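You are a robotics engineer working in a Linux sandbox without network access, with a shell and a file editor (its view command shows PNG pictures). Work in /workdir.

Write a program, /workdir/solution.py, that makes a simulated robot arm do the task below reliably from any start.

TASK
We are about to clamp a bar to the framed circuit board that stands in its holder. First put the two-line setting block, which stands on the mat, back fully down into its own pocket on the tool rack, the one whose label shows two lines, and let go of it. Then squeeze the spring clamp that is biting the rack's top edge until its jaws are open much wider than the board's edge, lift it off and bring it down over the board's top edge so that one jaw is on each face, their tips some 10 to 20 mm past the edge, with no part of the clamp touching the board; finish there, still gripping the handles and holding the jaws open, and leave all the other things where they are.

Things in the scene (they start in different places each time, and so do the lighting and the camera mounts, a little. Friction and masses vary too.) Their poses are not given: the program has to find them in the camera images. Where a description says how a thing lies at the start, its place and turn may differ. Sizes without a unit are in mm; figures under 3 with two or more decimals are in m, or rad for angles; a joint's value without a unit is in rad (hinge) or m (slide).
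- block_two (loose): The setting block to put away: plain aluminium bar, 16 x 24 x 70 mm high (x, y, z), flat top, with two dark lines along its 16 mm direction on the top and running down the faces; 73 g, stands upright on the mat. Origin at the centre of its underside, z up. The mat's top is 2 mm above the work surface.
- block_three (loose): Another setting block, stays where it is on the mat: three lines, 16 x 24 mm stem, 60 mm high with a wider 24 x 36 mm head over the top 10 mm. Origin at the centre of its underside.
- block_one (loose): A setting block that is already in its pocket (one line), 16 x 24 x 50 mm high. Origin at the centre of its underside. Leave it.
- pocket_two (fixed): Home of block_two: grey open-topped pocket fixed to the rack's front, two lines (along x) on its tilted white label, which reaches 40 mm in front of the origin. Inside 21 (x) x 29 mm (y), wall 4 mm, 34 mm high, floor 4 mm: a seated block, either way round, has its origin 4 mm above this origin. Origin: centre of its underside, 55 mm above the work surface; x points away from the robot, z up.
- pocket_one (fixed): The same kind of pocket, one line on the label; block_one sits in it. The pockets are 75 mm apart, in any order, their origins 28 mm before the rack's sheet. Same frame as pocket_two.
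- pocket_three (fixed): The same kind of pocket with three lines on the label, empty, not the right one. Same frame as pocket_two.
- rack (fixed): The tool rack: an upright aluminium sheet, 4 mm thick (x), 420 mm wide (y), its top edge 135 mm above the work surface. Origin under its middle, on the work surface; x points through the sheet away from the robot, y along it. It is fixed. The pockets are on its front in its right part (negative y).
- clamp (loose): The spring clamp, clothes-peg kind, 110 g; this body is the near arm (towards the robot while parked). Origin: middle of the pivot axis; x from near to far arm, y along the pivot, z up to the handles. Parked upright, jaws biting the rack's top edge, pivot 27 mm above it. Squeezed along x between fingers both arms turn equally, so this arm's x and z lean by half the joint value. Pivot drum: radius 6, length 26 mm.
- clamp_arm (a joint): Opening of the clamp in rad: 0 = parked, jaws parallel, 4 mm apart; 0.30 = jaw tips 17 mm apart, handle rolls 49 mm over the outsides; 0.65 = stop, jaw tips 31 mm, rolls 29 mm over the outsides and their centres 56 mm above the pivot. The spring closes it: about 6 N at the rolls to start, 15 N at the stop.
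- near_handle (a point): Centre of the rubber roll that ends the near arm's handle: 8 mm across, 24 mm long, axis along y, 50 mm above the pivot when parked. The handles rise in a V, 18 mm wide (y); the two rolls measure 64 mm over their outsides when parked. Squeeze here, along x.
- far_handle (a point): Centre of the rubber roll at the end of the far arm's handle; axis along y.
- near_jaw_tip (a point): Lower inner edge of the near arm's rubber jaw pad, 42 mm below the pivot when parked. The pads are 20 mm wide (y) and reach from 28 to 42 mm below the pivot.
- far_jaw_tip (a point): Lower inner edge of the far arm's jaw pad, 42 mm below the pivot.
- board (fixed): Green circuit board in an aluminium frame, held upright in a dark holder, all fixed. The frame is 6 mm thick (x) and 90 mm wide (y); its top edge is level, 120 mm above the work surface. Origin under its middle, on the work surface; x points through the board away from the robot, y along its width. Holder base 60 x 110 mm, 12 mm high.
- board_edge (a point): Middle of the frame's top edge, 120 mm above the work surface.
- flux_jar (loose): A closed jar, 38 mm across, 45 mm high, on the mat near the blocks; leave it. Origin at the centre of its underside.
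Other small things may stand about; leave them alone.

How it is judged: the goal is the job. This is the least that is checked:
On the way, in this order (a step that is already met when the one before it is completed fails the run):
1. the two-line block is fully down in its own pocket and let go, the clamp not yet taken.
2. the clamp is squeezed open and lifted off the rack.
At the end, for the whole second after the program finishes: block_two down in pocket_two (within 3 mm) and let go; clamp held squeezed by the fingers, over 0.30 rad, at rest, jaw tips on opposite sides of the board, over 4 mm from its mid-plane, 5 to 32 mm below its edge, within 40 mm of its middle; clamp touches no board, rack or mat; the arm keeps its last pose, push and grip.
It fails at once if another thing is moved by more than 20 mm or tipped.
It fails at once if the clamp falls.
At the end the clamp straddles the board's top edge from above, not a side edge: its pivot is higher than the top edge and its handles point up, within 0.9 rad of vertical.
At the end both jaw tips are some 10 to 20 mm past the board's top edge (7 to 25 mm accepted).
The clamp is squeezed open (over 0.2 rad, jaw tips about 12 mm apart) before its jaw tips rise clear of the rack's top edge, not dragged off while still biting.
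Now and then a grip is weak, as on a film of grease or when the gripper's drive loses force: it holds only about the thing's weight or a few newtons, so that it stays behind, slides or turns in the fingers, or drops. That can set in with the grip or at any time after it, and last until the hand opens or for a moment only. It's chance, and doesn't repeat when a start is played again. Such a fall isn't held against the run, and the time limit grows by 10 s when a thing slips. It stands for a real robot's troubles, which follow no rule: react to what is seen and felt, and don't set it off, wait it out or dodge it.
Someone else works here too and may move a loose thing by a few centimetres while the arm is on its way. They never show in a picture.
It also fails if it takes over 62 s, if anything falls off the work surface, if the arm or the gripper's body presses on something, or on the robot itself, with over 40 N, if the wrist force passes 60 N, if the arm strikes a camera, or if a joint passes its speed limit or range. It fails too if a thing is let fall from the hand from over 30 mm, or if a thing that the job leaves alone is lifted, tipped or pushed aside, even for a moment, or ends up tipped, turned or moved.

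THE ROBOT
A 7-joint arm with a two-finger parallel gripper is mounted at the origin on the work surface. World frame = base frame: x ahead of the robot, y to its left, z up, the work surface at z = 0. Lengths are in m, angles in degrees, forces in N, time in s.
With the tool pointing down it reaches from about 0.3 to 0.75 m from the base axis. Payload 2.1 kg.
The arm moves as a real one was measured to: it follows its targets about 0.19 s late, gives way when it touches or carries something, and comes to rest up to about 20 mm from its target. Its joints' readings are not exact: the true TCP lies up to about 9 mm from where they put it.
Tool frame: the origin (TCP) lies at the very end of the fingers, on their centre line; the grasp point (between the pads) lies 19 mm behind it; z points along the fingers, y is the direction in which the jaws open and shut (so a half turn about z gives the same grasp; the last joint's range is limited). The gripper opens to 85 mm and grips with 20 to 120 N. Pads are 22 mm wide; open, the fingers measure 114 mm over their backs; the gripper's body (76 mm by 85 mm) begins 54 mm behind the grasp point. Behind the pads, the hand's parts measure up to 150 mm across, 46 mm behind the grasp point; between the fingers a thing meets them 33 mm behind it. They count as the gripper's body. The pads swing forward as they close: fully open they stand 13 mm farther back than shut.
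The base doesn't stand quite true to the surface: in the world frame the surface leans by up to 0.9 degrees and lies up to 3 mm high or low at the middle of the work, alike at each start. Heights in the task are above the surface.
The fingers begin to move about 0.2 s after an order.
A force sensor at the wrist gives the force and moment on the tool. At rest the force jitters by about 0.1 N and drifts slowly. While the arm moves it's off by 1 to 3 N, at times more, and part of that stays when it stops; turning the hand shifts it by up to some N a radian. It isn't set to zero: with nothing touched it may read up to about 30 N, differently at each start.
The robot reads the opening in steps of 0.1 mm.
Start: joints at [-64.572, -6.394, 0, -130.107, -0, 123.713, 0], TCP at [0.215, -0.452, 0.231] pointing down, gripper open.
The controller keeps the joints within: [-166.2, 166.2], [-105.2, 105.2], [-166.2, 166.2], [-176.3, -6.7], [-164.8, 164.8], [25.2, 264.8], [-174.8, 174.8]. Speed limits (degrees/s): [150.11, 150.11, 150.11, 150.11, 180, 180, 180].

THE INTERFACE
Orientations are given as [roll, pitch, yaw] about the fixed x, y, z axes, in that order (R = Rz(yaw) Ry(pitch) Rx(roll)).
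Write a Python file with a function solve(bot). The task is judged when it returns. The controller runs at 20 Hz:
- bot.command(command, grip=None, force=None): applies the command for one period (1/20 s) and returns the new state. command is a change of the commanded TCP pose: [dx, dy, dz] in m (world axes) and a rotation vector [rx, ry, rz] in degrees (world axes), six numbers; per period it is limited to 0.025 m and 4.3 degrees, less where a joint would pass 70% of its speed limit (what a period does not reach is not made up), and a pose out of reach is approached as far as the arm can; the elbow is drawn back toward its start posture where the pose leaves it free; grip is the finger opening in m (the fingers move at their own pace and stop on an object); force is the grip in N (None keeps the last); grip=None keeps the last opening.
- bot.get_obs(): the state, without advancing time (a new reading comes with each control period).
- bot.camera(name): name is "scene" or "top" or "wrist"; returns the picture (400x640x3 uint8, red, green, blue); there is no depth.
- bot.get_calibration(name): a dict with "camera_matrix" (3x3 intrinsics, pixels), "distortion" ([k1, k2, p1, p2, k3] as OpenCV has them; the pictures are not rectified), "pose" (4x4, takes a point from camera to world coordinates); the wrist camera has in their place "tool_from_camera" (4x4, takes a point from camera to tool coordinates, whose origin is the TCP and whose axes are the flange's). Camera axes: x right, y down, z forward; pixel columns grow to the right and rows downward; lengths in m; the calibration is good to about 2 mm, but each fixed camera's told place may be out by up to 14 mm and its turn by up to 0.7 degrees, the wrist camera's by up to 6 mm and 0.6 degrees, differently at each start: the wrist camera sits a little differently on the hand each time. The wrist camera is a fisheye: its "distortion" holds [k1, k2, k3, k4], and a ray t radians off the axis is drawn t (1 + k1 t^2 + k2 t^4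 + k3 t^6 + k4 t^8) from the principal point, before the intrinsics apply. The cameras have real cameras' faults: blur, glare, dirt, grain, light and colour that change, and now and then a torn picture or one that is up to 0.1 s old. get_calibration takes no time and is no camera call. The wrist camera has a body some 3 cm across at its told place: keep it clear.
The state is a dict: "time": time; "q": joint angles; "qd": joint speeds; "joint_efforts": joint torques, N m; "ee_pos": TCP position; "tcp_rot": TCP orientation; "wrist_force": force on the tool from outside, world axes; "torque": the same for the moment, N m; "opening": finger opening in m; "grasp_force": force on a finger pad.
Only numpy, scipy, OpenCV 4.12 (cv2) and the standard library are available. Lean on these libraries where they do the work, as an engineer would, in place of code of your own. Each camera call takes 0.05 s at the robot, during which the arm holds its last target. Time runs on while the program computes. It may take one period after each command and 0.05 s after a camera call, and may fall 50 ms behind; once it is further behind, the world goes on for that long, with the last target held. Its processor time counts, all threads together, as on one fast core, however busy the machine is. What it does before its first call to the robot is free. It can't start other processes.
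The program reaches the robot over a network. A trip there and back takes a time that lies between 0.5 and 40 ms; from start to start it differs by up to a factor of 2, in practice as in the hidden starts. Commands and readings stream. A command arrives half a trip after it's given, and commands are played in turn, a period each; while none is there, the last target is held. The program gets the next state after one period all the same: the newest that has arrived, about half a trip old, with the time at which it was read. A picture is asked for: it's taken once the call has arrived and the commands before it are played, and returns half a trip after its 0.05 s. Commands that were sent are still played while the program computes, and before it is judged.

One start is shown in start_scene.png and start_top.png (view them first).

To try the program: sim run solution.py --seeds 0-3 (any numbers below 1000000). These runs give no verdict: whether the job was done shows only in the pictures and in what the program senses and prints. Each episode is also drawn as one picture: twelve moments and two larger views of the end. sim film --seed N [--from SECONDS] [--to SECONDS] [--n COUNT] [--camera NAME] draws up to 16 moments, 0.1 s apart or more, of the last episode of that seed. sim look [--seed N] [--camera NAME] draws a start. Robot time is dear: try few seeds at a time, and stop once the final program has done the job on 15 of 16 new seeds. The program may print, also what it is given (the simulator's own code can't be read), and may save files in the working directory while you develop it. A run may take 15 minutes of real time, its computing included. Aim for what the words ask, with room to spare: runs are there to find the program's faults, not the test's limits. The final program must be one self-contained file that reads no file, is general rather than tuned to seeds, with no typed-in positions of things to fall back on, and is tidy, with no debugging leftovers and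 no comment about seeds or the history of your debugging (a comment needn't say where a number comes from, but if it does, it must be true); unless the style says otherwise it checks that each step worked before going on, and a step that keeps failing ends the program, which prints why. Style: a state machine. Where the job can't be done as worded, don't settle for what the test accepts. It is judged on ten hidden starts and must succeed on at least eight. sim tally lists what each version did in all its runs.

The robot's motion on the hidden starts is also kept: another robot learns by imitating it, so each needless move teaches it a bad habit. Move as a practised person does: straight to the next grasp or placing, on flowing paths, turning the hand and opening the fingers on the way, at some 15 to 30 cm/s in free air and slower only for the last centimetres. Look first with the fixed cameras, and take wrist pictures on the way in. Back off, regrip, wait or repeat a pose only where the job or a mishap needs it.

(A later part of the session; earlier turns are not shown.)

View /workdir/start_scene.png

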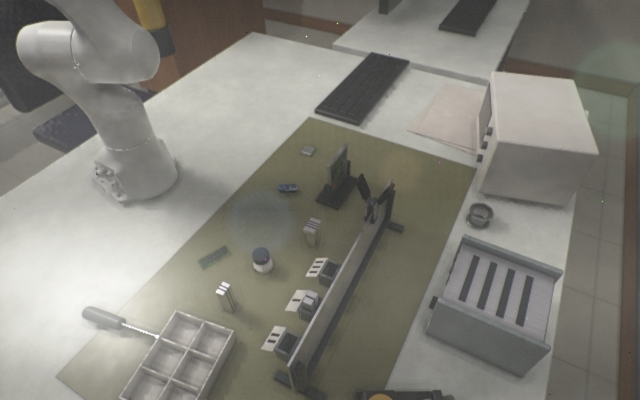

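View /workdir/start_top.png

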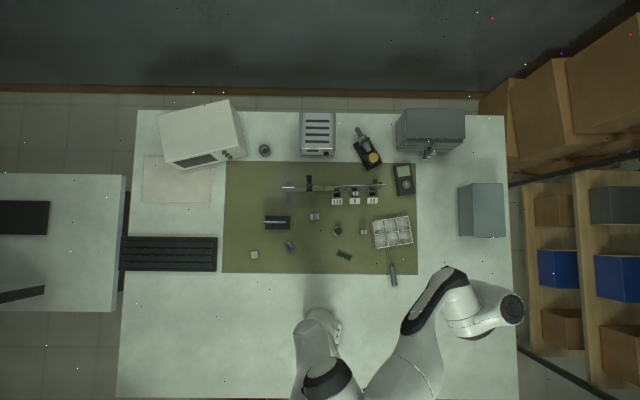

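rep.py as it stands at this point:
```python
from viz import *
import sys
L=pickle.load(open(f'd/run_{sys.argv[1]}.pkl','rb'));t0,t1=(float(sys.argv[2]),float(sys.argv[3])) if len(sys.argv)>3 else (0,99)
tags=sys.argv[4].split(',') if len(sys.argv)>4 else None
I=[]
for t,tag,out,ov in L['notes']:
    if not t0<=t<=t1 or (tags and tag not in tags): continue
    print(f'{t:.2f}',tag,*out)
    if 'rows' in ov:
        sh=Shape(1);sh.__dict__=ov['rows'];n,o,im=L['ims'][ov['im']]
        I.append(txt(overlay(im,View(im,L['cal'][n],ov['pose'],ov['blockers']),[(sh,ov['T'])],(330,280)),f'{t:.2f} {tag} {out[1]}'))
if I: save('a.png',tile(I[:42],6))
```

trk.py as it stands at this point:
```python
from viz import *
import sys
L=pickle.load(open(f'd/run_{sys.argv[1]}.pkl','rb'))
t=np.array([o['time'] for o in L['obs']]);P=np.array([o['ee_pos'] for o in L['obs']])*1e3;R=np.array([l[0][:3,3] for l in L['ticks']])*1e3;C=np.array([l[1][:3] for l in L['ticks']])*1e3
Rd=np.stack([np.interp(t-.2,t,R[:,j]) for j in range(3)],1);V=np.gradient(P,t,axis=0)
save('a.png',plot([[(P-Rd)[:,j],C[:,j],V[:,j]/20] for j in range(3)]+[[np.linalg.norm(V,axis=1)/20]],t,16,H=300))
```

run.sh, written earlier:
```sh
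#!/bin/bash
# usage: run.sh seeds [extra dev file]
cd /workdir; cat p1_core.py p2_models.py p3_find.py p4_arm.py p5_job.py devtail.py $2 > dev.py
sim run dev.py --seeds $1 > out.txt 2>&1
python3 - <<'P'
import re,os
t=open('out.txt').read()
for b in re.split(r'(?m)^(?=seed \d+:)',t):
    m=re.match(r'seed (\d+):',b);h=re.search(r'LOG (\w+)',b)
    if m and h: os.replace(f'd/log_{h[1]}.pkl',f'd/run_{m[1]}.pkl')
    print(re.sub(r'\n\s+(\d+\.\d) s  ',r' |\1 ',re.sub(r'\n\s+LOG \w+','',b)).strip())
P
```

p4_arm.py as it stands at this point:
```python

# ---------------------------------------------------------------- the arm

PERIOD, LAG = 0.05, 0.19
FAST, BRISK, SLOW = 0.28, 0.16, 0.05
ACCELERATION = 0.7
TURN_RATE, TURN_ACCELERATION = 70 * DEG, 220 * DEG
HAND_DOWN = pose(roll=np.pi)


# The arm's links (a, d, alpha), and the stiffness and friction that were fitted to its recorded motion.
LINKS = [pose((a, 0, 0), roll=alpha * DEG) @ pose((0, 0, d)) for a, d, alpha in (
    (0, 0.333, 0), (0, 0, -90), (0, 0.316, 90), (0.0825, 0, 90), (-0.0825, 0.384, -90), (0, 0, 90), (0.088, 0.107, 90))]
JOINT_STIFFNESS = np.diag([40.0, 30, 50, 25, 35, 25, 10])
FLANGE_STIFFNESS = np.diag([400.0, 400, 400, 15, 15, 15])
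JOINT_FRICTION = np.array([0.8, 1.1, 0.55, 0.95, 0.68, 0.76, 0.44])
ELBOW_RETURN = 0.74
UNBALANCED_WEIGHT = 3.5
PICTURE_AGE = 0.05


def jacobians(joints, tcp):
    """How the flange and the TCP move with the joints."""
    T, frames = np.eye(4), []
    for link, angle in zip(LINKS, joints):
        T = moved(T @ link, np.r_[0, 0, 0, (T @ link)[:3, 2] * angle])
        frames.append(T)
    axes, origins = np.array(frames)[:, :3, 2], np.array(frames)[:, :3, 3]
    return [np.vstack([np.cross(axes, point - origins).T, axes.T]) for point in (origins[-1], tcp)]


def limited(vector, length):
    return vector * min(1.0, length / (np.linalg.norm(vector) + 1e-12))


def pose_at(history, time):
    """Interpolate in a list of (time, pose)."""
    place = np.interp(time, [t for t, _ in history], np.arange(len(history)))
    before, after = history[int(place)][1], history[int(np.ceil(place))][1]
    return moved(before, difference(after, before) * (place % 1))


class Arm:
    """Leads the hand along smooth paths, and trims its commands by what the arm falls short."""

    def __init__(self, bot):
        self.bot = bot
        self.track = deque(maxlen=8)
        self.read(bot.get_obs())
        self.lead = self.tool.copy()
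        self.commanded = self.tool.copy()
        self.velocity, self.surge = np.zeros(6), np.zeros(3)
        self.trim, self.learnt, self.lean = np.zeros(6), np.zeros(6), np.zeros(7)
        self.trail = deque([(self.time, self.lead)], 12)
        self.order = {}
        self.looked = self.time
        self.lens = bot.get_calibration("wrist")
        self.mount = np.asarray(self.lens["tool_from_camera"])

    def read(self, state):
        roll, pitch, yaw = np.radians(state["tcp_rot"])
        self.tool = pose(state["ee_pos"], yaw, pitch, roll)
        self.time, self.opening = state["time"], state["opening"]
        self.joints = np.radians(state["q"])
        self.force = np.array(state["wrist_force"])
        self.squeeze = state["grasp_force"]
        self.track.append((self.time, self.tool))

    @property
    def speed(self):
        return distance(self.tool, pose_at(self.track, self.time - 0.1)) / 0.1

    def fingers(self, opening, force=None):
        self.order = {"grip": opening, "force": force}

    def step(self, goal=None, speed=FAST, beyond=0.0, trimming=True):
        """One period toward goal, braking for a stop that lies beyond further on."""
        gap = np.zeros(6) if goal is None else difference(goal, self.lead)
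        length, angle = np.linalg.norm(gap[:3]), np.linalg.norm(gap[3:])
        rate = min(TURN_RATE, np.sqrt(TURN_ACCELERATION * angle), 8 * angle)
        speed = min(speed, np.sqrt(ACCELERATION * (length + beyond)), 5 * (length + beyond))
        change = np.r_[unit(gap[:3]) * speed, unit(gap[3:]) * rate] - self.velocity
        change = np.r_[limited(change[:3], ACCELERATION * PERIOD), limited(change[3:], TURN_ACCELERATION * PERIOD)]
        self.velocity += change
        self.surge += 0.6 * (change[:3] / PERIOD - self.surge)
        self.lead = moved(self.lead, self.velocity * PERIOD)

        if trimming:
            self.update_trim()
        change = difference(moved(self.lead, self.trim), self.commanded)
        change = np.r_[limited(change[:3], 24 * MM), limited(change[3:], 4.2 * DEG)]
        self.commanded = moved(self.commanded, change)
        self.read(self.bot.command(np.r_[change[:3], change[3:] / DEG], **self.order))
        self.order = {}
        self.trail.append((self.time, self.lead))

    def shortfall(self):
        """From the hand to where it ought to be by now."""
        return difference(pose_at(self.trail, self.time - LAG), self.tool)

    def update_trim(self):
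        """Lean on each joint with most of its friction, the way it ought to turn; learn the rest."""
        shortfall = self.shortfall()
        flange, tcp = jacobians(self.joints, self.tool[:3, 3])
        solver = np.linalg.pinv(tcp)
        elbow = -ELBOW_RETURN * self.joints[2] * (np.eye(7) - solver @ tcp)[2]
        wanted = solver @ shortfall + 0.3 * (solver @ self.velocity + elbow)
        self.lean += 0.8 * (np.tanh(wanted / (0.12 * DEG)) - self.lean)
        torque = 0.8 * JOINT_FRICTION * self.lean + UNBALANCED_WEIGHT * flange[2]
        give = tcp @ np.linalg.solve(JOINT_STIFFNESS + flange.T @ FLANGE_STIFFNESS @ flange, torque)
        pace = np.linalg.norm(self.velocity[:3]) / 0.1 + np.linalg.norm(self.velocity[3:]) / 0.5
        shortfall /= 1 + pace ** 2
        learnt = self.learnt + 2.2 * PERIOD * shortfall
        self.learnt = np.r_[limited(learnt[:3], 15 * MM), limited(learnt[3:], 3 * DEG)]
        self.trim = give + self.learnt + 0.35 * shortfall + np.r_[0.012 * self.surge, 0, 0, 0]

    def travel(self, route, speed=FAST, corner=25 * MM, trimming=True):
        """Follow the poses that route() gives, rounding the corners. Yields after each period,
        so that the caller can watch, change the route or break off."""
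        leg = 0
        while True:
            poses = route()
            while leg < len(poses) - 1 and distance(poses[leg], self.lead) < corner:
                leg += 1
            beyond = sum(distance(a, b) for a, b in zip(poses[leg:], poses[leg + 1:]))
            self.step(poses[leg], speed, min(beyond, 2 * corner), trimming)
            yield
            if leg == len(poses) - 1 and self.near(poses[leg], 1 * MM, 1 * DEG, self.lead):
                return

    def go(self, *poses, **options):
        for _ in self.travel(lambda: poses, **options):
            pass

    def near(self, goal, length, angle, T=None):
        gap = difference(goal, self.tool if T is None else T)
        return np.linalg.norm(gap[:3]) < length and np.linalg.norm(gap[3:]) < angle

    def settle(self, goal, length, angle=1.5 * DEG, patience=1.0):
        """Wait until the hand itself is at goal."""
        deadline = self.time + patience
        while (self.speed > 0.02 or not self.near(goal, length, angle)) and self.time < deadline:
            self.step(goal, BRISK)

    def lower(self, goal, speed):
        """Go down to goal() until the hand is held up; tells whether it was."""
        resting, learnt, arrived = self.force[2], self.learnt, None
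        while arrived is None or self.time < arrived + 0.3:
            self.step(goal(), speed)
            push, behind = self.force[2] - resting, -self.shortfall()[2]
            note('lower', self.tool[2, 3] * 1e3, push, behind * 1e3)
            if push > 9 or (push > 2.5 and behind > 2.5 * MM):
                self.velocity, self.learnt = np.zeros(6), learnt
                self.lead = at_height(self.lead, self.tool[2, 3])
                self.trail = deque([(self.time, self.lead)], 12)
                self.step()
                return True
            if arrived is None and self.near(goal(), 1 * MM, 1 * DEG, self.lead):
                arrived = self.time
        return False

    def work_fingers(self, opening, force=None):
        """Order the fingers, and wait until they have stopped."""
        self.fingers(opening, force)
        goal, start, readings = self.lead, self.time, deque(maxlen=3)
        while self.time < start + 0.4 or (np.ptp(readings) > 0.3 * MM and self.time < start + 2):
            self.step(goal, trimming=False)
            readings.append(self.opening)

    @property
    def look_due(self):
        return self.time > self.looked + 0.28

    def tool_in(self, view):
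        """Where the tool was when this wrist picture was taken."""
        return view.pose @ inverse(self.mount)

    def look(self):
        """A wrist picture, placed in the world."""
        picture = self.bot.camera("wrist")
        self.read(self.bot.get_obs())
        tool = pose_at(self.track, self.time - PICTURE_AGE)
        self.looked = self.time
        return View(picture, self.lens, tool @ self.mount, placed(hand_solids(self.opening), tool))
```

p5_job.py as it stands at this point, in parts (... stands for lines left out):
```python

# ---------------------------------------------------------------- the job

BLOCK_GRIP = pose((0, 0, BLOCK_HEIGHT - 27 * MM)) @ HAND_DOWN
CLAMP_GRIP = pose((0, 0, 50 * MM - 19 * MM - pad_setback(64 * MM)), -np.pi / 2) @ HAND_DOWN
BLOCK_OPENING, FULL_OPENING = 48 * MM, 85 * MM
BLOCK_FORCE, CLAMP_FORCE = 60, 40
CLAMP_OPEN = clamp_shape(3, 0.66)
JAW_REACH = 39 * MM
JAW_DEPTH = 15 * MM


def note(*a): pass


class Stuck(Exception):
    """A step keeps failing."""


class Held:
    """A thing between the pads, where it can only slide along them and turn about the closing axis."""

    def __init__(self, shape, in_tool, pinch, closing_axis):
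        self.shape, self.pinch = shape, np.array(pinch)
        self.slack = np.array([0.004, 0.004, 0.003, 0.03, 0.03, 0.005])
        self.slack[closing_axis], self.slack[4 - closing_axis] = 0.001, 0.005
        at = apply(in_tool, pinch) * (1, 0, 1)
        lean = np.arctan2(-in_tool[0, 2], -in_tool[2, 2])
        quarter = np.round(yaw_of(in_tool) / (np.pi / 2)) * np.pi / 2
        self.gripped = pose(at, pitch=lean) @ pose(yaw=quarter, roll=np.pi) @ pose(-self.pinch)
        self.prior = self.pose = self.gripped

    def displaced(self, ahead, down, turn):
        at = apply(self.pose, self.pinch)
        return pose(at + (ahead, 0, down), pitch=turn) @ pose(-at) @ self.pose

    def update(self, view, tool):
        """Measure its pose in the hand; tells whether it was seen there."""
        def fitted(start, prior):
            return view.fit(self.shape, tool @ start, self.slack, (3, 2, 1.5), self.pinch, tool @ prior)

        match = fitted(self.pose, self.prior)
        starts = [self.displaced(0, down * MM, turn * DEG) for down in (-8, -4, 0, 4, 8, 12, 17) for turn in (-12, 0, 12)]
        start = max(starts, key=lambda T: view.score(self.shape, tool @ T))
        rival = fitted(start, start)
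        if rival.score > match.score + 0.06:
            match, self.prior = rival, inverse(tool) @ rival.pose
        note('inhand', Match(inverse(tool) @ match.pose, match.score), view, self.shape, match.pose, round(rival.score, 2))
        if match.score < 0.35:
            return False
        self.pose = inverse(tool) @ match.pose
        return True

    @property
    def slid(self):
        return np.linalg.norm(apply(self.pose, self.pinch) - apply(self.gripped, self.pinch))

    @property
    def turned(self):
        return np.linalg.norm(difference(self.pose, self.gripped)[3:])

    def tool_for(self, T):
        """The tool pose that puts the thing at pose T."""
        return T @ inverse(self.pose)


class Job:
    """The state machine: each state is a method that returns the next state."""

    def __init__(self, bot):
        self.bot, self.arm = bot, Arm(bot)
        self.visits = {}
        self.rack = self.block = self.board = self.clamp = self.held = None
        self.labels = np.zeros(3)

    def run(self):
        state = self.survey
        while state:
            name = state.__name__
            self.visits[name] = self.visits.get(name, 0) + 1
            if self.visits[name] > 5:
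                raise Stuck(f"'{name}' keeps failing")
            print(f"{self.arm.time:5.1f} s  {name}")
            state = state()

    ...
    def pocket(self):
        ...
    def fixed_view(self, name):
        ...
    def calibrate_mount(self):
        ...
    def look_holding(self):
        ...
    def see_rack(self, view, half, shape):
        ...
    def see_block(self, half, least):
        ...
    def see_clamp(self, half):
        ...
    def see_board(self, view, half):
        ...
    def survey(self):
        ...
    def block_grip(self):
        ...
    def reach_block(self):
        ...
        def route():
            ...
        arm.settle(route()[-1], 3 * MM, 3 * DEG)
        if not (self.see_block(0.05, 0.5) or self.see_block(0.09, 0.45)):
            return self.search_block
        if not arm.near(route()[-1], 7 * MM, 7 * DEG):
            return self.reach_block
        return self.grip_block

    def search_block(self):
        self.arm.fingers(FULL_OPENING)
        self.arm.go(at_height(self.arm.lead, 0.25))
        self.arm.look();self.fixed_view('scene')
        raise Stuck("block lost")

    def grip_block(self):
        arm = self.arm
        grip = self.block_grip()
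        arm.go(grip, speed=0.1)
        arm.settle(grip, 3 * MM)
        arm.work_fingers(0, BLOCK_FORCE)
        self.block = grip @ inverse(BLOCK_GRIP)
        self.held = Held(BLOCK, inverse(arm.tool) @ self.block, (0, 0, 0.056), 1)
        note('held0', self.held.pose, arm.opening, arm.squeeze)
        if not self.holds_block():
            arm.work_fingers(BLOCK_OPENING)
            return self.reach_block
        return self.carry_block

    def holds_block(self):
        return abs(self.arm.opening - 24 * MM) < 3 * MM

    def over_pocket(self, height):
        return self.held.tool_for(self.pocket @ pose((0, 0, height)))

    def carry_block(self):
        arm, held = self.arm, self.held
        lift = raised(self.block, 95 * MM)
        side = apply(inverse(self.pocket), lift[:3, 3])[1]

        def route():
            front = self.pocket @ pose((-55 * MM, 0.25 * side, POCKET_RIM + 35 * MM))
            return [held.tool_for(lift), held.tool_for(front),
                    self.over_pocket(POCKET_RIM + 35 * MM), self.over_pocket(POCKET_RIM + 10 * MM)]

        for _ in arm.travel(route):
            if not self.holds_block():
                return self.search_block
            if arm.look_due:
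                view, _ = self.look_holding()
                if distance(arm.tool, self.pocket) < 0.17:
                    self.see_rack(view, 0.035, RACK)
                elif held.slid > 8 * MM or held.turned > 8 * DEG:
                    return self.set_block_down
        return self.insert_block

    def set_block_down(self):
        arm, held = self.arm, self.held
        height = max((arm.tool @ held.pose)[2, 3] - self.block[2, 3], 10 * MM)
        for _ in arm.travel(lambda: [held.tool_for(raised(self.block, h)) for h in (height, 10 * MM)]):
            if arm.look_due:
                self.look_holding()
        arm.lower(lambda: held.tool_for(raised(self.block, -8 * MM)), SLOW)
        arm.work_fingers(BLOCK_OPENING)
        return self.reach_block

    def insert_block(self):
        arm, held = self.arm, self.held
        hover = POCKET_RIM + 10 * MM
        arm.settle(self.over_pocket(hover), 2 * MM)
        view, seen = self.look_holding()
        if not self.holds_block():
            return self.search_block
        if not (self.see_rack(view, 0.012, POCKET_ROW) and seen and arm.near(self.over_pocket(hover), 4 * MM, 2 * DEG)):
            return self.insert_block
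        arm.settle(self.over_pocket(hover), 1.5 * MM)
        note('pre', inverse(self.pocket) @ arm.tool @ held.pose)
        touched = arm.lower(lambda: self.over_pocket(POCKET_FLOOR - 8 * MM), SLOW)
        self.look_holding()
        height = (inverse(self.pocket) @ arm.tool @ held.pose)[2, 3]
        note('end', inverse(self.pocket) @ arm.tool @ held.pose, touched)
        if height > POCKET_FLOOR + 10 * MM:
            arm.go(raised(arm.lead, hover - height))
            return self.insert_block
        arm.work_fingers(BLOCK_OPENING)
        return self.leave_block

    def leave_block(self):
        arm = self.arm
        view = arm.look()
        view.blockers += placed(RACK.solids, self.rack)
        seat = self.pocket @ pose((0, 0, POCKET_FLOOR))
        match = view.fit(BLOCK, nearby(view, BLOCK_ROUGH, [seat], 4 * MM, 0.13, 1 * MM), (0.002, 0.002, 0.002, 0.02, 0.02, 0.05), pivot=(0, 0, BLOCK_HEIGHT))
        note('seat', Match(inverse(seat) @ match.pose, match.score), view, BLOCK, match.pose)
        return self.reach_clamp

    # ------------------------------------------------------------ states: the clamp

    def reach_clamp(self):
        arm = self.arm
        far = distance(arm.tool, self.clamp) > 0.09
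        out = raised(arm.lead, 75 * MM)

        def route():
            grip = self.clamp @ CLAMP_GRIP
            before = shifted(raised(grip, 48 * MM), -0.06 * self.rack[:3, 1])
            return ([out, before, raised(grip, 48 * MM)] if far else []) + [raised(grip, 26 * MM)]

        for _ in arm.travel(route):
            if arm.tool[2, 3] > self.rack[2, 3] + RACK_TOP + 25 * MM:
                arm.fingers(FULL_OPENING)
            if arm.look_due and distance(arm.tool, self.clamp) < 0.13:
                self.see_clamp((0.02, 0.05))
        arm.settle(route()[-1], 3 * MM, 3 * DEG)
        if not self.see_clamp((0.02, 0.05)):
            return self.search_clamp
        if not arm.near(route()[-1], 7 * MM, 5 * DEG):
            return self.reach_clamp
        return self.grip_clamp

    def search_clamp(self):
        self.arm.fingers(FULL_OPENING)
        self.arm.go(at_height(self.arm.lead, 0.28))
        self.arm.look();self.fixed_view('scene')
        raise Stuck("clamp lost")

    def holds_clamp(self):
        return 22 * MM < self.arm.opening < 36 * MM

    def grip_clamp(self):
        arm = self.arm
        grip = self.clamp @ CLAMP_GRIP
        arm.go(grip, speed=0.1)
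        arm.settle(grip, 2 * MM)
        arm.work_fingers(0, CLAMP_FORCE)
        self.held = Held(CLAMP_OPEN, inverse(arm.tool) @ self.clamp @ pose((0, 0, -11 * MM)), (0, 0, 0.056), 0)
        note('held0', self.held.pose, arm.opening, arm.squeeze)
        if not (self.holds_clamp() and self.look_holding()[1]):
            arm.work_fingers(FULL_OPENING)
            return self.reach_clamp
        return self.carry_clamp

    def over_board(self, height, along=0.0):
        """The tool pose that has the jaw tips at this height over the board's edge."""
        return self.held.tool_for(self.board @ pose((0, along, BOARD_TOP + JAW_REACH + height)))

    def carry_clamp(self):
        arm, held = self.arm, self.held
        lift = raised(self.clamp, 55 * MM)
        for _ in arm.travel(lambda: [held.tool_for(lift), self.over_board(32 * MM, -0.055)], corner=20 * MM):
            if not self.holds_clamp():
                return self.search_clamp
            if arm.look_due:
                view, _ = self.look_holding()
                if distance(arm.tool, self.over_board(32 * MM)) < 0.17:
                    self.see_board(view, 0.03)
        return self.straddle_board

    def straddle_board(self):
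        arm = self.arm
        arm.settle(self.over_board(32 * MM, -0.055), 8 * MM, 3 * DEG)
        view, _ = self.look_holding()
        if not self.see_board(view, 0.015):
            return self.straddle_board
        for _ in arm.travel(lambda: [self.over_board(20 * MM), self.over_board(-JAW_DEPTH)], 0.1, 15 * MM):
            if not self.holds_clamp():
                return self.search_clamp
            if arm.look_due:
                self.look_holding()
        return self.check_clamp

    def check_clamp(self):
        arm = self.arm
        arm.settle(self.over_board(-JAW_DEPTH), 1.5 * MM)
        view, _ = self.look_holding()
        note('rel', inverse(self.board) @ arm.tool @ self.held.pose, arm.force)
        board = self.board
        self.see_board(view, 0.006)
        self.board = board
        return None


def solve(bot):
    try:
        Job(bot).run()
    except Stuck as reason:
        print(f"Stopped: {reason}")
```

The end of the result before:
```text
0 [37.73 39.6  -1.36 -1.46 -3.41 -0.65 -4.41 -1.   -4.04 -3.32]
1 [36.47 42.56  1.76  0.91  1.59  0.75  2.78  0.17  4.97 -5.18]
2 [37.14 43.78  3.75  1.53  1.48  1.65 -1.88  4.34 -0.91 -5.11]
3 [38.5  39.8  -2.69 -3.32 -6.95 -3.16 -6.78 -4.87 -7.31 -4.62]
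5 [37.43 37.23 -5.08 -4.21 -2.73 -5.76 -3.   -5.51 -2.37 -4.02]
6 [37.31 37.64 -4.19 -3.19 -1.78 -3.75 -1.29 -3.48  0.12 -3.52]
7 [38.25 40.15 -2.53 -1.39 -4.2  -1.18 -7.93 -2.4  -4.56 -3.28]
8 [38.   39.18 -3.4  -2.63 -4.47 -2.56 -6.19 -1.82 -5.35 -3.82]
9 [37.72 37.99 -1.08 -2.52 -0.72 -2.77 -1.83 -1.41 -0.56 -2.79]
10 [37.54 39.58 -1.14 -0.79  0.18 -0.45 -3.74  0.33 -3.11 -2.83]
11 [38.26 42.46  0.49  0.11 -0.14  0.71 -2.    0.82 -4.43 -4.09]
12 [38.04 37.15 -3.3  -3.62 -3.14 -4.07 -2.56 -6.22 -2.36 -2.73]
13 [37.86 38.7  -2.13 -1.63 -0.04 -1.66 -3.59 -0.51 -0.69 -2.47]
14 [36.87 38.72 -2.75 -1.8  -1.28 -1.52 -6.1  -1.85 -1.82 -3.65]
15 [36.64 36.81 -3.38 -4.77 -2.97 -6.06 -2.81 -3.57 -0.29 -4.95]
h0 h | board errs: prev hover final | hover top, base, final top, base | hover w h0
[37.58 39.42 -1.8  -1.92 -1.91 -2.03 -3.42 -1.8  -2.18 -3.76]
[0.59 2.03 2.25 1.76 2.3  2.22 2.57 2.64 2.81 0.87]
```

```bash
cd /workdir; python3 - <<'E'
s=open('p4_arm.py').read()
a=s.index('    def lower(');b=s.index('    def work_fingers')
s=s[:a]+'''    def lower(self, goal, speed, limit=9.0, watch=lambda: True):
        """Go down to goal(), as long as watch() allows; tells whether the hand was held up on the way.
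        It is, if it is pushed back by limit while it falls behind, or by 9 N."""
        resting, learnt, arrived = self.force[2], self.learnt, None
        while (arrived is None or self.time < arrived + 0.2) and watch():
            self.step(goal(), speed)
            push, behind = self.force[2] - resting, -self.shortfall()[2]
            if push > 9 or (push > limit and behind > 2.5 * MM):
                self.velocity, self.learnt = np.zeros(6), learnt
                self.lead = at_height(self.lead, self.tool[2, 3])
                self.trail = deque([(self.time, self.lead)], 12)
                self.step()
                return True
            if arrived is None and self.near(goal(), 2 * MM, 1 * DEG, self.lead):
                arrived = self.time
        return False

'''+s[b:]
s=s.replace('''    def work_fingers(self, opening, force=None):
        """Order the fingers, and wait until they have stopped."""
        self.fingers(opening, force)
        goal, start, readings = self.lead, self.time, deque(maxlen=3)''','''    def work_fingers(self, opening, force=None, goal=None):
        """Order the fingers, and wait until they have stopped. The hand finishes its way to goal meanwhile."""
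        self.fingers(opening, force)
        start, readings = self.time, deque(maxlen=3)''').replace("self.step(goal, trimming=False)","self.step(goal, trimming=goal is not None)")
s=s.replace('''        self.order = {"grip": opening, "force": force}
''','''        self.order = {"grip": opening, "force": force}
        self.grip_force = force or self.grip_force

    @property
    def grip_is_weak(self):
        return self.squeeze < 0.5 * self.grip_force
''').replace("        self.order = {}\n        self.looked","        self.order, self.grip_force = {}, 0\n        self.looked")
s=s.replace("corner=25 * MM, trimming=True):","corner=25 * MM):").replace("min(beyond, 2 * corner), trimming)","min(beyond, 2 * corner))").replace("self.near(poses[leg], 1 * MM, 1 * DEG, self.lead)","self.near(poses[leg], 2 * MM, 1 * DEG, self.lead)")
open('p4_arm.py','w').write(s)

s=open('p5_job.py').read()
a=s.index('class Held');b=s.index('    @property\n    def slid')
s=s[:a]+'''class Held:
    """A thing between the pads, where it can only slide along them and turn about the closing axis.

    One camera can hardly tell a shift across the pads from one along them. If the depth of the grip
    is known, the first picture therefore measures only the former, and later ones only the latter."""

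    def __init__(self, shape, in_tool, pinch, closing_axis, depth_known=False):
        self.shape, self.pinch, self.closing_axis = shape, np.array(pinch), closing_axis
        self.depth_known, self.measured = depth_known, False
        at = apply(in_tool, pinch) * (1, 0, 1)
        lean = np.arctan2(-in_tool[0, 2], -in_tool[2, 2])
        quarter = np.round(yaw_of(in_tool) / (np.pi / 2)) * np.pi / 2
        self.gripped = pose(at, pitch=lean) @ pose(yaw=quarter, roll=np.pi) @ pose(-self.pinch)
        self.prior = self.pose = self.gripped

    def displaced(self, across, along, turn):
        at = apply(self.pose, self.pinch)
        return pose(at + (across * MM, 0, along * MM), pitch=turn * DEG) @ pose(-at) @ self.pose

    def update(self, view, tool):
        """Measure its pose in the hand; tells whether it was seen there."""
        def fitted(start, prior, across, along):
            slack = np.array([across, across, along, 0.03, 0.03, 0.005])
            slack[self.closing_axis], slack[4 - self.closing_axis] = 0.001, 0.005
            return view.fit(self.shape, tool @ start, slack, (3, 2, 1.5), self.pinch, tool @ prior)

        def best(starts):
            return max((self.displaced(*start) for start in starts), key=lambda T: view.score(self.shape, tool @ T))

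        slack = (0.004, 0.003) if not self.depth_known else (0.0001, 0.004) if self.measured else (0.004, 0.0002)
        match = fitted(best((across, 0, 0) for across in (0, -1.5, 1.5)), self.prior, *slack)
        start = best((0, along, turn) for along in (-8, -4, 4, 8, 12, 17) for turn in (-12, 0, 12))
        rival = fitted(start, start, 0.002, 0.004)
        slipped = rival.score > match.score + 0.1
        if slipped:
            match = rival
        note('inhand', Match(inverse(tool) @ match.pose, match.score), view, self.shape, match.pose, round(rival.score, 2))
        if match.score < 0.28:
            return False
        self.pose = inverse(tool) @ match.pose
        if slipped or (self.depth_known and not self.measured):
            self.prior = self.pose
        self.measured = True
        return True

'''+s[b:]
a=s.index('    def search_block');b=s.index('def solve')
s=s[:a]+'''    def search_block(self):
        """The block is not where it was thought to be: look over the mat and the pocket."""
        arm = self.arm
        arm.fingers(BLOCK_OPENING)
        y = np.mean([apply(inverse(self.rack), T[:3, 3])[1] for T in (arm.tool, self.block)])
        lookout = self.rack @ pose((-0.06, y, 0.24)) @ HAND_DOWN
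        arm.go(at_height(arm.lead, lookout[2, 3]), lookout, corner=50 * MM)
        arm.settle(lookout, 8 * MM, 3 * DEG)
        view = arm.look()
        self.fixed_view('scene')
        self.see_rack(view, 0.03, RACK)
        if self.block_is_seated(view):
            return self.reach_clamp
        match = find_block([view], self.rack, self.rack @ pose((-0.17, y, MAT)), (0.12, 0.26), 3 * MM, tries=6)
        if match.score > 0.45:
            self.block = match.pose
            return self.reach_block
        raise Stuck("the block is nowhere to be seen standing")

    def grip_block(self):
        arm = self.arm
        grip = self.block_grip()
        if arm.lower(lambda: grip, 0.11):
            return self.reach_block
        arm.work_fingers(0, BLOCK_FORCE, grip)
        self.block = grip @ inverse(BLOCK_GRIP)
        self.held = Held(BLOCK, inverse(arm.tool) @ self.block, (0, 0, 0.056), closing_axis=1)
        note('held0', self.held.pose, arm.opening, arm.squeeze)
        if not self.holds_block() or arm.grip_is_weak:
            arm.work_fingers(BLOCK_OPENING)
            return self.reach_block
        return self.carry_block

    def holds_block(self):
        return abs(self.arm.opening - 24 * MM) < 3 * MM

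    def after_losing_block(self):
        print("         the block has left the fingers")
        still_there = np.linalg.norm((self.arm.tool - self.block)[:2, 3]) < 25 * MM
        return self.reach_block if still_there else self.search_block

    def over_pocket(self, height, ahead=0.0):
        return self.held.tool_for(self.pocket @ pose((ahead, 0, height)))

    def carry_block(self):
        arm, held = self.arm, self.held
        lift = raised(self.block, 95 * MM)
        side = apply(inverse(self.pocket), lift[:3, 3])[1]

        def route():
            front = self.pocket @ pose((-55 * MM, 0.25 * side, POCKET_RIM + 35 * MM))
            return [held.tool_for(lift), held.tool_for(front),
                    self.over_pocket(POCKET_RIM + 35 * MM), self.over_pocket(POCKET_HOVER)]

        for _ in arm.travel(route):
            if not self.holds_block():
                return self.after_losing_block()
            if arm.look_due:
                view, _ = self.look_holding()
                if distance(arm.tool, self.pocket) < 0.17:
                    self.see_rack(view, 0.035, RACK)
            slipping = arm.grip_is_weak or held.slid > 9 * MM or held.turned > 8 * DEG
            mat_is_nearer = distance(arm.tool, raised(self.block, 50 * MM)) < distance(arm.tool, route()[-1]) + 0.03
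            if (slipping and mat_is_nearer) or held.turned > 15 * DEG:
                return self.set_block_down
        return self.insert_block

    def set_block_down(self):
        """Stand the block where it came from, to take it afresh."""
        arm, held = self.arm, self.held
        foot = arm.tool @ held.pose
        if np.linalg.norm((foot - self.block)[:2, 3]) > 10 * MM:
            heights = max(foot[2, 3] - self.block[2, 3], 75 * MM), 15 * MM
            for _ in arm.travel(lambda: [held.tool_for(raised(self.block, h)) for h in heights]):
                if not self.holds_block():
                    return self.after_losing_block()
                if arm.look_due:
                    self.look_holding()
        arm.lower(lambda: held.tool_for(raised(self.block, -4 * MM)), 0.1, 2.5, self.holds_block)
        if not self.holds_block():
            return self.after_losing_block()
        arm.work_fingers(BLOCK_OPENING)
        return self.reach_block

    def insert_block(self):
        arm, held = self.arm, self.held
        ahead = INSERTION_OFFSETS[self.rim_landings]
        arm.settle(self.over_pocket(POCKET_HOVER, ahead), 2.5 * MM)
        view, seen = self.look_holding()
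        if not self.holds_block():
            return self.after_losing_block()
        if held.turned > 15 * DEG:
            arm.go(raised(arm.lead, 25 * MM))
            return self.set_block_down
        seen &= self.see_rack(view, 0.012, POCKET_ROW)
        if not (seen and arm.near(self.over_pocket(POCKET_HOVER, ahead), 5 * MM, 2 * DEG)):
            return self.insert_block
        arm.settle(self.over_pocket(POCKET_HOVER, ahead), 1.3 * MM)
        note('pre', inverse(self.pocket) @ arm.tool @ held.pose)
        touched = arm.lower(lambda: self.over_pocket(POCKET_FLOOR - 9 * MM, ahead), 0.06, 2.5, self.holds_block)
        if not self.holds_block():
            return self.after_losing_block()
        self.look_holding()
        height = (inverse(self.pocket) @ arm.tool @ held.pose)[2, 3]
        note('end', inverse(self.pocket) @ arm.tool @ held.pose, touched)
        if height > POCKET_FLOOR + 12 * MM:
            print("         the block has met the pocket's rim")
            self.rim_landings += 1
            if self.rim_landings == len(INSERTION_OFFSETS):
                raise Stuck("the block does not go into its pocket")
            arm.go(raised(arm.lead, POCKET_HOVER - height))
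            return self.insert_block
        return self.release_block

    def block_is_seated(self, view):
        view.blockers += placed(RACK.solids, self.rack)
        seat = self.pocket @ pose((0, 0, POCKET_FLOOR))
        start = nearby(view, BLOCK_ROUGH, [seat], 4 * MM, 0.13, 1 * MM)
        match = view.fit(BLOCK, start, (0.002, 0.002, 0.002, 0.02, 0.02, 0.05), pivot=(0, 0, BLOCK_HEIGHT))
        note('seat', Match(inverse(seat) @ match.pose, match.score), view, BLOCK, match.pose)
        return match.score > 0.45 and distance(match.pose, seat) < 6 * MM

    def release_block(self):
        self.arm.work_fingers(BLOCK_OPENING)
        seated = any(self.block_is_seated(self.arm.look()) for _ in range(2))
        return self.reach_clamp if seated else self.search_block

    # ------------------------------------------------------------ states: the clamp

    def reach_clamp(self):
        arm = self.arm
        far = distance(arm.tool, self.clamp) > 0.09
        out = at_height(arm.lead, max(arm.lead[2, 3], self.rack[2, 3] + RACK_TOP + 45 * MM))

        def route():
            grip = self.clamp @ CLAMP_GRIP
            before = shifted(raised(grip, 48 * MM), -0.06 * self.rack[:3, 1])
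            return ([out, before, raised(grip, 48 * MM)] if far else []) + [raised(grip, 26 * MM)]

        for _ in arm.travel(route):
            if arm.tool[2, 3] > self.rack[2, 3] + RACK_TOP + 25 * MM:
                arm.fingers(FULL_OPENING)
            if arm.look_due and distance(arm.tool, self.clamp) < 0.13:
                self.see_clamp((0.02, 0.05))
        arm.settle(route()[-1], 3 * MM, 3 * DEG)
        if not self.see_clamp((0.02, 0.05)):
            return self.search_clamp
        if not arm.near(route()[-1], 7 * MM, 5 * DEG):
            return self.reach_clamp
        return self.grip_clamp

    def search_clamp(self):
        self.arm.fingers(FULL_OPENING)
        self.arm.go(at_height(self.arm.lead, 0.28))
        self.arm.look();self.fixed_view('scene')
        raise Stuck("clamp lost")

    def holds_clamp(self):
        return self.arm.opening > 20 * MM

    def clamp_is_slipping(self):
        held = self.held
        return self.arm.opening > 33 * MM or self.arm.grip_is_weak or held.slid > 7 * MM or held.turned > 8 * DEG

    def grip_clamp(self):
        arm = self.arm
        grip = self.clamp @ CLAMP_GRIP
        if arm.lower(lambda: grip, 0.1):
            return self.reach_clamp
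        arm.work_fingers(0, CLAMP_FORCE, grip)
        squeezed = self.clamp @ pose((0, 0, -SQUEEZE_DROP))
        self.held = Held(CLAMP_OPEN, inverse(arm.tool) @ squeezed, (0, 0, 0.056), closing_axis=0, depth_known=True)
        note('held0', self.held.pose, arm.opening, arm.squeeze)
        self.look_holding()
        if not self.holds_clamp() or self.clamp_is_slipping() or self.held.slid > 3.5 * MM:
            arm.work_fingers(FULL_OPENING)
            return self.reach_clamp
        return self.carry_clamp

    def over_board(self, height, along=0.0):
        """The tool pose that has the jaw tips at this height over the board's edge."""
        return self.held.tool_for(self.board @ pose((0, along, BOARD_TOP + JAW_REACH + height)))

    def carry_clamp(self):
        arm, held = self.arm, self.held
        lift = raised(self.clamp, 52 * MM)
        for _ in arm.travel(lambda: [held.tool_for(lift), self.over_board(*BOARD_LOOKOUT)], corner=20 * MM):
            if not self.holds_clamp():
                return self.search_clamp
            if arm.look_due:
                view, _ = self.look_holding()
                if distance(arm.tool, self.over_board(*BOARD_LOOKOUT)) < 0.13:
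                    self.see_board(view, 0.03)
            if self.clamp_is_slipping():
                return self.park_clamp
        return self.straddle_board

    def park_clamp(self):
        arm, held = self.arm, self.held
        at = arm.tool @ held.pose
        if np.linalg.norm((at - self.clamp)[:2, 3]) > 8 * MM:
            up = at_height(at, self.clamp[2, 3] + 35 * MM)
            for _ in arm.travel(lambda: [held.tool_for(T) for T in (up, raised(self.clamp, 30 * MM))], corner=15 * MM):
                if not self.holds_clamp():
                    return self.search_clamp
                if arm.look_due:
                    self.look_holding()
        arm.lower(lambda: held.tool_for(raised(self.clamp, -SQUEEZE_DROP)), 0.1, 4, self.holds_clamp)
        arm.work_fingers(FULL_OPENING)
        return self.reach_clamp

    def straddle_board(self):
        arm = self.arm
        arm.settle(self.over_board(*BOARD_LOOKOUT), 10 * MM, 3 * DEG)
        view, _ = self.look_holding()
        if not self.see_board(view, 0.015):
            return self.straddle_board
        for _ in arm.travel(lambda: [self.over_board(20 * MM), self.over_board(-JAW_DEPTH)], 0.12, 15 * MM):
            if not self.holds_clamp():
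                return self.search_clamp
            if arm.look_due:
                self.look_holding()
            if self.clamp_is_slipping():
                return self.park_clamp
        return self.check_clamp

    def check_clamp(self):
        arm = self.arm
        arm.settle(self.over_board(-JAW_DEPTH), 1.5 * MM)
        view, _ = self.look_holding()
        note('rel', inverse(self.board) @ arm.tool @ self.held.pose, arm.force)
        if not self.holds_clamp():
            return self.search_clamp
        if self.clamp_is_slipping():
            return self.park_clamp
        if not arm.near(self.over_board(-JAW_DEPTH), 2.5 * MM, 3 * DEG):
            return self.check_clamp
        return None


'''+s[b:]
s=s.replace("JAW_DEPTH = 15 * MM\n","""JAW_DEPTH = 15 * MM
SQUEEZE_DROP = 14.5 * MM
POCKET_HOVER = POCKET_RIM + 10 * MM
INSERTION_OFFSETS = np.array([0, 2, -2, 3.5]) * MM
BOARD_LOOKOUT = 32 * MM, -55 * MM
""").replace("48 * MM, 85 * MM","43 * MM, 85 * MM").replace("        self.labels = np.zeros(3)\n","        self.labels = np.zeros(3)\n        self.rim_landings = 0\n").replace("self.visits[name] > 5","self.visits[name] > 8")
open('p5_job.py','w').write(s)
E
./run.sh 16-23 touch.py | grep -v drawn; for s in $(seq 16 23); do echo == $s; python3 rep.py $s 0 99 held0,pre,end,seat,rel | cut -c1-100; done; python3 trk.py 17
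```

View /workdir/a.png

```text

seed 16: ran (17.2 s, 0.76 s of it while the program computed)
  peaks (forces smoothed over 0.04 s; joint_speed as a share of its limit): {'wrist_N': 20.78, 'joint_speed': 0.23}; upsets: ['block_two was moved 20 mm at 2.2 s']
  printed: |0.0 survey |0.0 reach_block |4.3 grip_block |4.8 reach_block |5.8 grip_block |6.3 reach_block |7.4 grip_block |7.9 reach_block |9.0 grip_block |9.6 reach_block |10.6 grip_block |11.1 reach_block |12.2 grip_block |12.7 reach_block |13.8 grip_block |14.3 reach_block |15.4 grip_block
    Stopped: 'reach_block' keeps failing
seed 17: ran (25.05 s, 1.48 s of it while the program computed)
  peaks (forces smoothed over 0.04 s; joint_speed as a share of its limit): {'wrist_N': 7.9, 'joint_speed': 0.55}
  printed: |0.0 survey |0.0 reach_block |5.0 grip_block |6.4 carry_block |9.7 insert_block |12.3 release_block |12.8 reach_clamp |15.9 grip_clamp |17.4 carry_clamp |20.1 straddle_board |21.6 check_clamp
    TRUE DEPTH 15.1 est 14.9
seed 18: ran (23.05 s, 1.36 s of it while the program computed)
  peaks (forces smoothed over 0.04 s; joint_speed as a share of its limit): {'wrist_N': 5.2, 'joint_speed': 0.54}; upsets: ['block_two was moved 35 mm at 3.1 s']
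  printed: |0.0 survey |0.0 reach_block |4.7 grip_block |6.0 carry_block |9.3 insert_block |11.2 release_block |11.8 reach_clamp |14.6 grip_clamp |16.2 carry_clamp |18.5 straddle_board |19.9 check_clamp
    TRUE DEPTH 15.9 est 15.7
seed 19: ran (23.66 s, 1.25 s of it while the program computed)
  peaks (forces smoothed over 0.04 s; joint_speed as a share of its limit): {'wrist_N': 7.56, 'joint_speed': 0.54}
  printed: |0.0 survey |0.0 reach_block |4.4 grip_block |5.8 carry_block |8.8 insert_block |10.8 release_block |11.3 reach_clamp |14.6 grip_clamp |16.1 carry_clamp |18.7 straddle_board |20.3 check_clamp
    TRUE DEPTH 14.7 est 15.1
seed 20: ran (24.02 s, 1.36 s of it while the program computed)
  peaks (forces smoothed over 0.04 s; joint_speed as a share of its limit): {'wrist_N': 7.62, 'joint_speed': 0.54}; upsets: ['block_two was moved 26 mm at 2.9 s']
  printed: |0.0 survey |0.0 reach_block |4.9 grip_block |6.2 carry_block |9.8 insert_block |11.8 release_block |12.3 reach_clamp |15.1 grip_clamp |16.6 carry_clamp |18.9 straddle_board |20.7 check_clamp
    TRUE DEPTH 15.7 est 14.9
seed 21: ran (23.57 s, 1.32 s of it while the program computed)
  peaks (forces smoothed over 0.04 s; joint_speed as a share of its limit): {'wrist_N': 7.99, 'joint_speed': 0.46}
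  printed: |0.0 survey |0.0 reach_block |5.1 grip_block |6.5 carry_block |9.1 insert_block |11.5 release_block |12.1 reach_clamp |14.6 grip_clamp |16.1 carry_clamp |18.8 straddle_board |20.3 check_clamp
    TRUE DEPTH 17.0 est 14.6
seed 22: ran (26.87 s, 1.15 s of it while the program computed)
  peaks (forces smoothed over 0.04 s; joint_speed as a share of its limit): {'wrist_N': 8.05, 'joint_speed': 0.54}
  printed: |0.0 survey |0.0 reach_block |4.3 grip_block |5.7 carry_block |5.9 set_block_down |7.2 reach_block |8.3 grip_block |9.7 carry_block |12.5 insert_block |14.8 release_block |15.3 reach_clamp |18.3 grip_clamp |19.8 carry_clamp |22.2 straddle_board |23.5 check_clamp
    TRUE DEPTH 15.5 est 15.5
seed 23: ran (22.22 s, 1.6 s of it while the program computed)
  peaks (forces smoothed over 0.04 s; joint_speed as a share of its limit): {'wrist_N': 9.02, 'joint_speed': 0.47}; upsets: ['block_two was moved 27 mm at 2.4 s']
  printed: |0.0 survey |0.0 reach_block |4.5 grip_block |5.9 carry_block |8.5 insert_block |10.3 release_block |10.9 reach_clamp |13.4 grip_clamp |14.9 carry_clamp |17.4 straddle_board |18.8 check_clamp
    TRUE DEPTH 15.9 est 15.8
8 run
== 16
== 17
6.41 held0 [ -0.47   0.    43.09 180.    -0.07   0.  ] 0.022968 60.14185667037964
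11.10 pre [ 0.6   0.74 43.14  0.22  0.04 -0.02]
12.30 end [-0.07 -0.22  2.73 -0.08  0.45  0.02] True
12.85 seat [ 0.42 -0.22 -0.88 -0.22  0.1   0.21] 0.85
17.37 held0 [  -0.29    0.     39.04 -179.91    0.    -90.  ] 0.026912 41.94874048233032
21.95 rel [  0.68   0.92 144.08   0.03   0.14  -0.16] [ 8.53  1.07 -3.88]
== 18
6.02 held0 [ -0.35   0.    42.9  180.    -0.06   0.  ] 0.023084 59.28075134754181
9.99 pre [ 0.2  -0.29 45.13  0.    0.04  0.09]
11.24 end [-0.27  0.22  1.85 -0.02  0.64  0.07] False
11.80 seat [-1.11 -0.28 -0.19 -0.13 -0.01 -0.08] 0.81
16.11 held0 [  -0.86    0.     39.08 -179.79    0.    -90.  ] 0.026912 41.91924512386322
20.35 rel [ -0.09   0.11 143.34   0.08   0.15  -0.24] [-2.95 -6.09 -0.32]
== 19
5.78 held0 [ -0.4    0.    42.84 180.    -0.07   0.  ] 0.023084 59.57451045513153
9.61 pre [ 0.73 -0.32 43.36  0.18  0.14  0.04]
10.76 end [ 0.2  -0.23  2.78 -0.05  0.17  0.07] True
11.31 seat [-0.38 -0.51  0.07 -0.17 -0.07  0.15] 0.8
16.07 held0 [  -0.28    0.     38.87 -179.94    0.    -90.  ] 0.026912 41.867133378982544
20.61 rel [  0.46   0.76 143.86   0.03   0.16  -0.17] [-2.84 -6.77  5.62]
== 20
6.25 held0 [ -0.33   0.    42.85 180.    -0.04   0.  ] 0.022968 60.11664390563965
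10.57 pre [ 0.73 -0.41 43.62  0.17 -0.02 -0.04]
11.77 end [-0.04 -0.02  2.37  0.05  0.36  0.02] True
12.32 seat [-0.27 -0.59 -0.58 -0.06  0.04  0.15] 0.87
16.52 held0 [  -0.19    0.     39.4  -180.      0.    -90.  ] 0.026912 41.94718658924103
21.02 rel [  0.36   0.71 144.1    0.06   0.1   -0.16] [ 7.4  -1.63  0.33]
== 21
6.46 held0 [ -0.71   0.    42.96 180.    -0.14   0.  ] 0.023084 58.97978961467743
10.32 pre [ 0.64 -0.3  43.34  0.06  0.13  0.15]
11.53 end [-0.29  0.15  3.09 -0.07  0.85  0.09] True
12.08 seat [ 0.35  0.46 -0.25  0.31 -0.01  1.  ] 0.69
16.05 held0 [   0.76    0.     38.23 -179.94    0.    -90.  ] 0.026912 41.88778460025787
20.62 rel [  0.92   0.71 144.44   0.03   0.13  -0.14] [-4.04  3.45 -1.62]
== 22
5.69 held0 [ -0.31   0.    42.98 180.     0.     0.  ] 0.023084 59.6320366859436
9.65 held0 [ -0.39   0.    43.18 180.    -0.06   0.  ] 0.023084 59.82265770435333
13.62 pre [-0.59  0.16 45.15 -0.05  0.07 -0.16]
14.77 end [ 1.01  0.08  2.93  0.04 -0.17 -0.16] True
15.32 seat [ 0.77 -0.41 -0.76 -0.17  0.06 -0.13] 0.85
19.77 held0 [  -0.45    0.     38.94 -179.9     0.    -90.  ] 0.026912 42.043540477752686
23.87 rel [ -0.05   0.44 143.49   0.08   0.13  -0.13] [ -2.62  -6.97 -13.37]
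== 23
5.92 held0 [ -0.29   0.    43.03 180.     0.08   0.  ] 0.023084 59.46939289569855
9.24 pre [ 0.91  0.05 43.38  0.01  0.08 -0.  ]
10.34 end [ 0.67  0.01  3.49  0.09 -0.1  -0.05] True
10.90 seat [-2.22 -0.84 -0.01 -0.35 -0.13  0.1 ] 0.65
14.86 held0 [   0.29    0.     38.87 -179.93    0.    -90.  ] 0.026912 41.9406133890152
19.17 rel [ -0.02   0.04 143.23   0.1    0.13  -0.15] [-8.84  4.99 -1.9 ]
```

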